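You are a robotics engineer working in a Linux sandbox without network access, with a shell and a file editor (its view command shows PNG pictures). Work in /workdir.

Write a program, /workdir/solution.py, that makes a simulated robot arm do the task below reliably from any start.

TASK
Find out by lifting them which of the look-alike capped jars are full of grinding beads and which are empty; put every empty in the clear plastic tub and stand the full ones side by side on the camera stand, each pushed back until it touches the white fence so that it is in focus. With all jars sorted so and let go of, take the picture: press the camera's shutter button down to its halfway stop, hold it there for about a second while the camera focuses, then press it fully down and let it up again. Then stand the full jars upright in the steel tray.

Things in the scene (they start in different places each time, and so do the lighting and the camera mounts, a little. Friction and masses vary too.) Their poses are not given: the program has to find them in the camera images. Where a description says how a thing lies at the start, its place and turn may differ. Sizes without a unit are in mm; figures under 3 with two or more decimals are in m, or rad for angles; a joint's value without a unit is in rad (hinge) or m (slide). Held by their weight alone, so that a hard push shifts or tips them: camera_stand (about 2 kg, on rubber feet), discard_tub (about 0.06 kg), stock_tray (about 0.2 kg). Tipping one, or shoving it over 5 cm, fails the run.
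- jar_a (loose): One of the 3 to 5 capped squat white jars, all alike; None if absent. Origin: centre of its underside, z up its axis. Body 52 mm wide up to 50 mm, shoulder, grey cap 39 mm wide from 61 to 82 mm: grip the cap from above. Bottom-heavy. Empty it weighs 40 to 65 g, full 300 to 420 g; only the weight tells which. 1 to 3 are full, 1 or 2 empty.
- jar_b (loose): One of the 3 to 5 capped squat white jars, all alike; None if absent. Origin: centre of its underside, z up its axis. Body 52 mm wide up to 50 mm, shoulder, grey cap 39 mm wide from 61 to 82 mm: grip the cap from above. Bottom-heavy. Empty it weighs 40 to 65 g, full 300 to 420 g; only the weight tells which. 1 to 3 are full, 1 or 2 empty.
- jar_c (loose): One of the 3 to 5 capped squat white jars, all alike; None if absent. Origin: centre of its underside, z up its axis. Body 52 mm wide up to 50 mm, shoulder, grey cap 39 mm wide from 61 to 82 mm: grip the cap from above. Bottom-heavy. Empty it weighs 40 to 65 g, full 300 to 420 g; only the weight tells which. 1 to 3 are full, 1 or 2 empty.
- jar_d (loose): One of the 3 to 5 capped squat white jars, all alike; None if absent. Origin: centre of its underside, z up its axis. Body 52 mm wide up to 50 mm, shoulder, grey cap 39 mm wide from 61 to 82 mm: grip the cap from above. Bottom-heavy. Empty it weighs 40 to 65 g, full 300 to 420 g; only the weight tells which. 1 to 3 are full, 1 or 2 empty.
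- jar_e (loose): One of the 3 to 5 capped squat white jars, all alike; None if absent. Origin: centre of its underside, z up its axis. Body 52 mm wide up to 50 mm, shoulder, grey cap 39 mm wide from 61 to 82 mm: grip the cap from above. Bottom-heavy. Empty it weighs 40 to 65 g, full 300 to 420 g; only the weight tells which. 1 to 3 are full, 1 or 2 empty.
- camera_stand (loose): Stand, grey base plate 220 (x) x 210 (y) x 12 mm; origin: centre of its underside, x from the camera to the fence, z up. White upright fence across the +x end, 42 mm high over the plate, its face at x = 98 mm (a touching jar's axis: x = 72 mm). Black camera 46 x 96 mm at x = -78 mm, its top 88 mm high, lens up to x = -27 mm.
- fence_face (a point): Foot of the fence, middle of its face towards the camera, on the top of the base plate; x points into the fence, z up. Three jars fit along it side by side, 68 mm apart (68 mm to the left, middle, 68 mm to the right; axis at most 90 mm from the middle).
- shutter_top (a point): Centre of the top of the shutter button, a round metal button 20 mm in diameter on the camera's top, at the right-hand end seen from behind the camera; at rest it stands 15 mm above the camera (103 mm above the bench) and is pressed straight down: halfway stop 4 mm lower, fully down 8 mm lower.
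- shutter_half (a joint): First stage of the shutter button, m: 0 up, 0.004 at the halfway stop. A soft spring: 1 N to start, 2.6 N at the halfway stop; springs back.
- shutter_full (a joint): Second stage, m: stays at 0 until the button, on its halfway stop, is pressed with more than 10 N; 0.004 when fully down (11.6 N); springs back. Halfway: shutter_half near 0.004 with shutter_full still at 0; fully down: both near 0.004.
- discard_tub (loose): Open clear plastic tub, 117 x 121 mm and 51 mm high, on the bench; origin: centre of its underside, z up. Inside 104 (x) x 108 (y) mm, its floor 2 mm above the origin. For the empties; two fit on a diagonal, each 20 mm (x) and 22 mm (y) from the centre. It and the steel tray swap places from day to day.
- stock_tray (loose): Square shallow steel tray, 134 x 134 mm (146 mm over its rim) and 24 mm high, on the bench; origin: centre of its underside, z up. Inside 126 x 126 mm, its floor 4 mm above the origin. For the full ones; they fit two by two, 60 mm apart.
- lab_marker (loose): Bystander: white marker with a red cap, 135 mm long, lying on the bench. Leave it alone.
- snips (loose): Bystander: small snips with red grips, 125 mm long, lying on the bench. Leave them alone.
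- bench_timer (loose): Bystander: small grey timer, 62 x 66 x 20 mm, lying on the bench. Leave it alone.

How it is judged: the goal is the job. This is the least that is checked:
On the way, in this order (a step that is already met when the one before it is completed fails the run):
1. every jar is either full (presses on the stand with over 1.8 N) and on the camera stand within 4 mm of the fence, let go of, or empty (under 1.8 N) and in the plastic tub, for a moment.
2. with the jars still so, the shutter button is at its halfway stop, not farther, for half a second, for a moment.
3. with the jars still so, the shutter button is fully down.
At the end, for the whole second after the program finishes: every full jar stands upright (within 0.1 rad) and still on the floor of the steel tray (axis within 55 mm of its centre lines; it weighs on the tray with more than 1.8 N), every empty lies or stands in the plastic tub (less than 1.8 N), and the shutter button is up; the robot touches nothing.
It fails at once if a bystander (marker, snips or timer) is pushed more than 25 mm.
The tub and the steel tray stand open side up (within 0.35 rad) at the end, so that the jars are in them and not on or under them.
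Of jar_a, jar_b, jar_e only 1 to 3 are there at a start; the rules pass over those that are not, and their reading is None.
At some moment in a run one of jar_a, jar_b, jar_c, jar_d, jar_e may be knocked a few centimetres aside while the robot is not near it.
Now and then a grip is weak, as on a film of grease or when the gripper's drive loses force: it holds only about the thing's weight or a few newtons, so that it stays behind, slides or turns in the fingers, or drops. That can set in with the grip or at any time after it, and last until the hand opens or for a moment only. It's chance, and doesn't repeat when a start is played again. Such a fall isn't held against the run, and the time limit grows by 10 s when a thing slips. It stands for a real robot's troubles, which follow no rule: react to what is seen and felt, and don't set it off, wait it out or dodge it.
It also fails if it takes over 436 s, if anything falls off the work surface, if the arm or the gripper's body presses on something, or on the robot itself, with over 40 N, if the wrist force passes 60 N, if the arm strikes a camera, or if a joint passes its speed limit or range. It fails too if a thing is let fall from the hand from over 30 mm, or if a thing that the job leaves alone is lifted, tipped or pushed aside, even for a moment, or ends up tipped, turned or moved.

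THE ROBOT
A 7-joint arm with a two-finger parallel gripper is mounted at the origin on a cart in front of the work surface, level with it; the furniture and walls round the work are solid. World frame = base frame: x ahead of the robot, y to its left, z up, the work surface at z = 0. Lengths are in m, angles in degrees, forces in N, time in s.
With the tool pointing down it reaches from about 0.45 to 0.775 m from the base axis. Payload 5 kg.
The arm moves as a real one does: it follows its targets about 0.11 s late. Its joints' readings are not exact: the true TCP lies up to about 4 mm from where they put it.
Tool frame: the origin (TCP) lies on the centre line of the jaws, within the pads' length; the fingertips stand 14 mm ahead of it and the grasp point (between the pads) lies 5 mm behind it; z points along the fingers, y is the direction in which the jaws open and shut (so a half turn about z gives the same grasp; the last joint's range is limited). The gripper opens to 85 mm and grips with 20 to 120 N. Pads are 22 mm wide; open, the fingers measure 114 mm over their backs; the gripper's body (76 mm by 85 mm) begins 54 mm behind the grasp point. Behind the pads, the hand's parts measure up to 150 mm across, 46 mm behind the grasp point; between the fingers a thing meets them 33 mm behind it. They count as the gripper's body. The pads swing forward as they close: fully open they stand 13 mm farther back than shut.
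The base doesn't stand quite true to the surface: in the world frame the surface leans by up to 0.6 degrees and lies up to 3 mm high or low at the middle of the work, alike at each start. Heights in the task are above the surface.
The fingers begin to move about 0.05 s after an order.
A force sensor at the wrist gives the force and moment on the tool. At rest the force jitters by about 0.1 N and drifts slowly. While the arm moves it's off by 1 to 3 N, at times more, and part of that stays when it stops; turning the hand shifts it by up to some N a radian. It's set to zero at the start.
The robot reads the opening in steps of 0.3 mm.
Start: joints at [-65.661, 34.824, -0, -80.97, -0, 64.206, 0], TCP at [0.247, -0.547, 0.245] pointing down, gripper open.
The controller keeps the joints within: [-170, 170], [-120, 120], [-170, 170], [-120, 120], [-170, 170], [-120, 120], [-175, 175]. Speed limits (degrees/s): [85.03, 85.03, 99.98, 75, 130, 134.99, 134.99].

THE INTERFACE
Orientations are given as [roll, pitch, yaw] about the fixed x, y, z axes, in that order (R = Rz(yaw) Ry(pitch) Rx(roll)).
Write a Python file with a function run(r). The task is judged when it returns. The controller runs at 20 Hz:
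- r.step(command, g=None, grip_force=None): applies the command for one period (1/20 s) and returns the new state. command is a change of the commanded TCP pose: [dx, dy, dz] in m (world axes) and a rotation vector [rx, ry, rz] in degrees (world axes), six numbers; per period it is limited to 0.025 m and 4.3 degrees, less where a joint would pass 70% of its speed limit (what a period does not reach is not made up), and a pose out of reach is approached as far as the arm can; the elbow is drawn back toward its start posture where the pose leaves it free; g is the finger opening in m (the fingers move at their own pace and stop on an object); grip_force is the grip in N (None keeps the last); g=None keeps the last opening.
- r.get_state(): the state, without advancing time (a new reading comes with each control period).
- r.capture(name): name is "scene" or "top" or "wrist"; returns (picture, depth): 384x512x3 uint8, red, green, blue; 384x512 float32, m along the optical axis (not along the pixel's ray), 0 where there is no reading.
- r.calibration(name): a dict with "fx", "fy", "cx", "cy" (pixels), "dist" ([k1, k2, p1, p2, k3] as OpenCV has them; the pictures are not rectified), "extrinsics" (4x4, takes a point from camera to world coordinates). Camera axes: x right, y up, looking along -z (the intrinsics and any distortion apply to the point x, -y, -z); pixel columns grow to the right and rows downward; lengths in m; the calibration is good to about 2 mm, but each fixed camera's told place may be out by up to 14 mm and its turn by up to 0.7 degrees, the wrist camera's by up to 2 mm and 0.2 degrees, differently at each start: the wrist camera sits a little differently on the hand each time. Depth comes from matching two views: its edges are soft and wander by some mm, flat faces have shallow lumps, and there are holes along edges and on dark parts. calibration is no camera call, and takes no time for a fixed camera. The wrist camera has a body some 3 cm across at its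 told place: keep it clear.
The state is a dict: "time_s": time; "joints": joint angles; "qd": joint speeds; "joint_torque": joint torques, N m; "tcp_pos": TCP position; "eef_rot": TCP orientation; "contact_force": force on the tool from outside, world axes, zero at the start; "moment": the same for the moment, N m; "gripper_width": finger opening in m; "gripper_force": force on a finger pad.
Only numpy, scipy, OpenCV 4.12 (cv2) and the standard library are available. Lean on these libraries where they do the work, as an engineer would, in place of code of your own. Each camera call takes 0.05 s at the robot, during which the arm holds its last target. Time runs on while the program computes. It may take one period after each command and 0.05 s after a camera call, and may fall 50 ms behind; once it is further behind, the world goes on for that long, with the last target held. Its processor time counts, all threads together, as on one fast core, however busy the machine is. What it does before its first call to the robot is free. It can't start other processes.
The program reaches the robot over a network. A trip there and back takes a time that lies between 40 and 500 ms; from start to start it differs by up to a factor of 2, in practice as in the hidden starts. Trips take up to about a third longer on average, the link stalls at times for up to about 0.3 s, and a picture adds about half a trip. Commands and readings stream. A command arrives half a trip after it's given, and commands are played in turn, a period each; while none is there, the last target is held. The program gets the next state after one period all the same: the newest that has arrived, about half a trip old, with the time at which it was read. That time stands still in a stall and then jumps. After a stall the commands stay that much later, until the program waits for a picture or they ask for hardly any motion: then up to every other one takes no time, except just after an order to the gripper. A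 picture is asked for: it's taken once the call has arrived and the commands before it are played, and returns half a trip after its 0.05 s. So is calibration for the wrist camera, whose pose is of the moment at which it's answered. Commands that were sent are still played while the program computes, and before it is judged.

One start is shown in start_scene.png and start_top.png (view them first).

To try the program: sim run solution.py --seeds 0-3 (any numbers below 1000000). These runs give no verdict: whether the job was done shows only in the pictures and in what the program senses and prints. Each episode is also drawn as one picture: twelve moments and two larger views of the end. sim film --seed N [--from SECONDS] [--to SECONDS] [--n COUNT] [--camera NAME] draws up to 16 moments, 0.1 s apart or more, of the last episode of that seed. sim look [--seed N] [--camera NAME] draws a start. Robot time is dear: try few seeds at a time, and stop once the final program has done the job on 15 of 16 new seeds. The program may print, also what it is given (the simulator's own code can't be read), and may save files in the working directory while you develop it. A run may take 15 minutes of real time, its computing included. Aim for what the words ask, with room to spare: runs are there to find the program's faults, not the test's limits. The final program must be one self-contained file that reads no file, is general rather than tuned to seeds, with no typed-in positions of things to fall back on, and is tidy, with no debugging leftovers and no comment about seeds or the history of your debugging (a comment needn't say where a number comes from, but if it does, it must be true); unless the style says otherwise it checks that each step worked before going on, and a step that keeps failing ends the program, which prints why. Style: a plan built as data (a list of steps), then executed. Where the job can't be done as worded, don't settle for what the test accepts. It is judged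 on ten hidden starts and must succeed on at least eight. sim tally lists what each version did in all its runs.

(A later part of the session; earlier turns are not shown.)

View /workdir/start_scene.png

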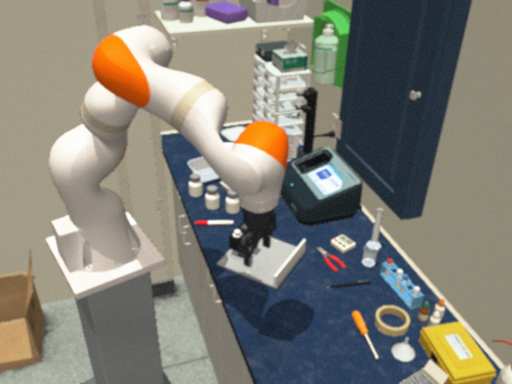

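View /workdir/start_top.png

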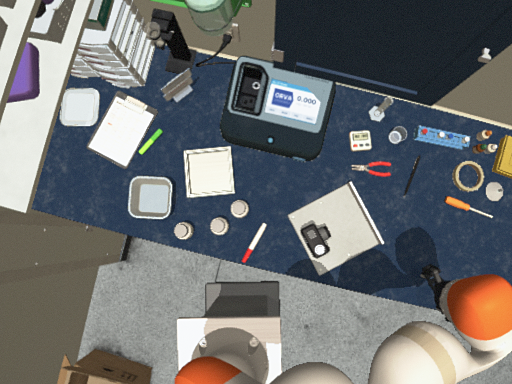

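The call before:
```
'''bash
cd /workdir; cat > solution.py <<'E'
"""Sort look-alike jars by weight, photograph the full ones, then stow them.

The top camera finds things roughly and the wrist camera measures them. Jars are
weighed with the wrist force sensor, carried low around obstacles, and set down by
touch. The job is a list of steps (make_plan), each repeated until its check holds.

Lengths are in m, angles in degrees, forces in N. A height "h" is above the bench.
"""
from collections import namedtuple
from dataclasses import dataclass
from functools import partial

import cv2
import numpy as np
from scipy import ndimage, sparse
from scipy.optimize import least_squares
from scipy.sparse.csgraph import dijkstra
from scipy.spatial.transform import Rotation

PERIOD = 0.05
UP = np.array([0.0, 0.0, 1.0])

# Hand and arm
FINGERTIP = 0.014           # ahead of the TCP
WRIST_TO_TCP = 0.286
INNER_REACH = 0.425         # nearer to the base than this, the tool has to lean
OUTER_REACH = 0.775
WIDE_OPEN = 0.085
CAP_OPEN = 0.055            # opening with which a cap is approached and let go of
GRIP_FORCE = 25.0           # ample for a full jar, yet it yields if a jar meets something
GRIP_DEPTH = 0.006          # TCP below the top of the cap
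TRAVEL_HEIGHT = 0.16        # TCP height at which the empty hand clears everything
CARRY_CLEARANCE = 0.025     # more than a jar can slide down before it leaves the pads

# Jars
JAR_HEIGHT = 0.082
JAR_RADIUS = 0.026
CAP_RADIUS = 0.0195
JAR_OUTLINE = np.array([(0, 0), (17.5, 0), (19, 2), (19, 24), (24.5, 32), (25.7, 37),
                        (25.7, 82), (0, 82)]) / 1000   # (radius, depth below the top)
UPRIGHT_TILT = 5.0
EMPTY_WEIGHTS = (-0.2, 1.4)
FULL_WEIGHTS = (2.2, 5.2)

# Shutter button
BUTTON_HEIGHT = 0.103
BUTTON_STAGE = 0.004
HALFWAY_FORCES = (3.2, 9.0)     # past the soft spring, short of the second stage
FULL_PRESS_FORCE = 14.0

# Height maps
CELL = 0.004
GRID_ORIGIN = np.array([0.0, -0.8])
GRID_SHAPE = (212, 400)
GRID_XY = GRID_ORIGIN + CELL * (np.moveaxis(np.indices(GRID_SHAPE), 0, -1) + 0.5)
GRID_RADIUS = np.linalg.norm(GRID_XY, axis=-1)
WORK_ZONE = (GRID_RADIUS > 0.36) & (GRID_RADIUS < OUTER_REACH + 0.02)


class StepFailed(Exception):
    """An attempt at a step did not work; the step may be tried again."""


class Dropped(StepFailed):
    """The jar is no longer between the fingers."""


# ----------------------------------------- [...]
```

View /workdir/m.png

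```text
t 1.464583383
   [('stand', array([ 0.462, -0.342]), np.float64(295.0)), ('tub', array([0.598, 0.042]), np.float64(10.0)), ('tray', array([0.558, 0.206]), np.float64(0.0))]
   [(array([0.427 , 0.2056, 0.0823]), np.float64(0.0)), (array([0.4611, 0.0608, 0.0828]), np.float64(0.0)), (array([ 0.5217, -0.0767,  0.0814]), np.float64(0.0))]
stand 0.07272827800000004 0.09018475500000012
   [('stand', array([ 0.4576, -0.341 ]), np.float64(296.2)), ('tub', array([0.598, 0.042]), np.float64(10.0)), ('tray', array([0.558, 0.206]), np.float64(0.0))]
   [(array([0.427 , 0.2056, 0.0823]), np.float64(0.0)), (array([0.4611, 0.0608, 0.0828]), np.float64(0.0)), (array([ 0.5217, -0.0767,  0.0814]), np.float64(0.0))]
button 0.02877471099999962 0.05089533000000035
   [('stand', array([ 0.4576, -0.341 ]), np.float64(296.2)), ('tub', array([0.598, 0.042]), np.float64(10.0)), ('tray', array([0.558, 0.206]), np.float64(0.0))]
   [(array([0.427 , 0.2056, 0.0823]), np.float64(0.0)), (array([0.4611, 0.0608, 0.0828]), np.float64(0.0)), (array([ 0.5217, -0.0767,  0.0814]), np.float64(0.0))]
[-0.0754 -0.0298]
overbutton 0.020714568000000266 0.04578649800000001
   [('stand', array([ 0.4576, -0.341 ]), np.float64(296.2)), ('tub', array([0.598, 0.042]), np.float64(10.0)), ('tray', array([0.558, 0.206]), np.float64(0.0))]
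   [(array([0.427 , 0.2056, 0.0823]), np.float64(0.0)), (array([0.4611, 0.0608, 0.0828]), np.float64(0.0)), (array([ 0.5217, -0.0767,  0.0814]), np.float64(0.0))]
wide 0.021282117999999794 0.15674117100000018
   [('stand', array([ 0.4576, -0.341 ]), np.float64(296.2)), ('tub', array([0.5885, 0.0406]), np.float64(6.9)), ('tray', array([0.5475, 0.1992]), np.float64(3.5))]
   [(array([0.4173, 0.2008, 0.0819]), np.float64(0.6)), (array([0.4519, 0.0555, 0.0818]), np.float64(0.7)), (array([ 0.516 , -0.0808,  0.0818]), np.float64(1.6))]
[-0.0081 -0.0024]
tub 0.03116971200000007 0.12264266799999968
   [('stand', array([ 0.4576, -0.341 ]), np.float64(296.2)), ('tub', array([0.5887, 0.0399]), np.float64(7.1)), ('tray', array([0.5477, 0.1977]), np.float64(3.7))]
   [(array([0.4519, 0.0542, 0.082 ]), np.float64(0.3)), (array([0.4173, 0.2008, 0.0819]), np.float64(0.6)), (array([ 0.516 , -0.0808,  0.0818]), np.float64(1.6))]
tray 0.0322331229999997 0.14280264600000026
   [('stand', array([ 0.4576, -0.341 ]), np.float64(296.2)), ('tub', array([0.5897, 0.0411]), np.float64(7.0)), ('tray', array([0.5487, 0.1987]), np.float64(3.5))]
   [(array([0.4181, 0.1994, 0.082 ]), np.float64(1.3)), (array([0.4519, 0.0542, 0.082 ]), np.float64(0.3)), (array([ 0.516 , -0.0808,  0.0818]), np.float64(1.6))]
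jar0 0.02732240000000008 0.10916854299999956
   [('stand', array([ 0.4576, -0.341 ]), np.float64(296.2)), ('tub', array([0.5881, 0.0404]), np.float64(6.8)), ('tray', array([0.5476, 0.1989]), np.float64(4.1))]
   [(array([0.4519, 0.0551, 0.0819]), np.float64(0.1)), (array([0.4181, 0.1994, 0.082 ]), np.float64(1.3)), (array([ 0.516 , -0.0808,  0.0818]), np.float64(1.6))]
open0 0.020296548000000136 0.05604654000000009
   [('stand', array([ 0.4576, -0.341 ]), np.float64(296.2)), ('tub', array([0.5881, 0.0402]), np.float64(7.2)), ('tray', array([0.5475, 0.1989]), np.float64(4.2))]
   [(array([0.4519, 0.0551, 0.0819]), np.float64(0.1)), (array([0.4181, 0.1994, 0.082 ]), np.float64(1.3)), (array([ 0.516 , -0.0808,  0.0818]), np.float64(1.6))]
closed0 [-0.0019 -0.0015  0.0073] [-0.0045 -0.0182  0.9998] 0.02526265999999966
up0 [-0.0019 -0.0013  0.0072] [-0.0046 -0.0136  0.9999] 0.02074599800000021
jar1 0.024516039000000323 0.0805305009999997
   [('stand', array([ 0.4576, -0.341 ]), np.float64(296.2)), ('tub', array([0.588 , 0.0399]), np.float64(7.3)), ('tray', array([0.5475, 0.1989]), np.float64(4.2))]
   [(array([ 0.5152, -0.0797,  0.0819]), np.float64(0.2)), (array([0.4519, 0.0551, 0.0819]), np.float64(0.1)), (array([0.4181, 0.1994, 0.082 ]), np.float64(1.3))]
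open1 0.026519760000000225 0.050406189999999906
   [('stand', array([ 0.4576, -0.341 ]), np.float64(296.2)), ('tub', array([0.588 , 0.0392]), np.float64(6.7)), ('tray', array([0.5475, 0.1989]), np.float64(4.2))]
   [(array([ 0.5152, -0.0797,  0.0819]), np.float64(0.2)), (array([0.4519, 0.0551, 0.0819]), np.float64(0.1)), (array([0.4181, 0.1994, 0.082 ]), np.float64(1.3))]
closed1 [-0.002  -0.0011  0.0072] [-0.0047 -0.0072  1.    ] 0.02193467800000004
up1 [-0.0021 -0.0013  0.0072] [-0.0068 -0.0139  0.9999] 0.022859098000000078
0.040793574999999915
0.05986095200000019 [0.025  0.0298 0.049  0.049  0.0536 0.0728 0.076  0.0789 0.0789 0.0789 0.0789 0.0629 0.0437 0.025  0.0374 0.0394 0.0394 0.0394 0.0378 0.025  0.025  0.025  0.025  0.025  0.0338 0.037  0.037  0.037
 0.037  0.037  0.037  0.037  0.037  0.037  0.037 ]
```

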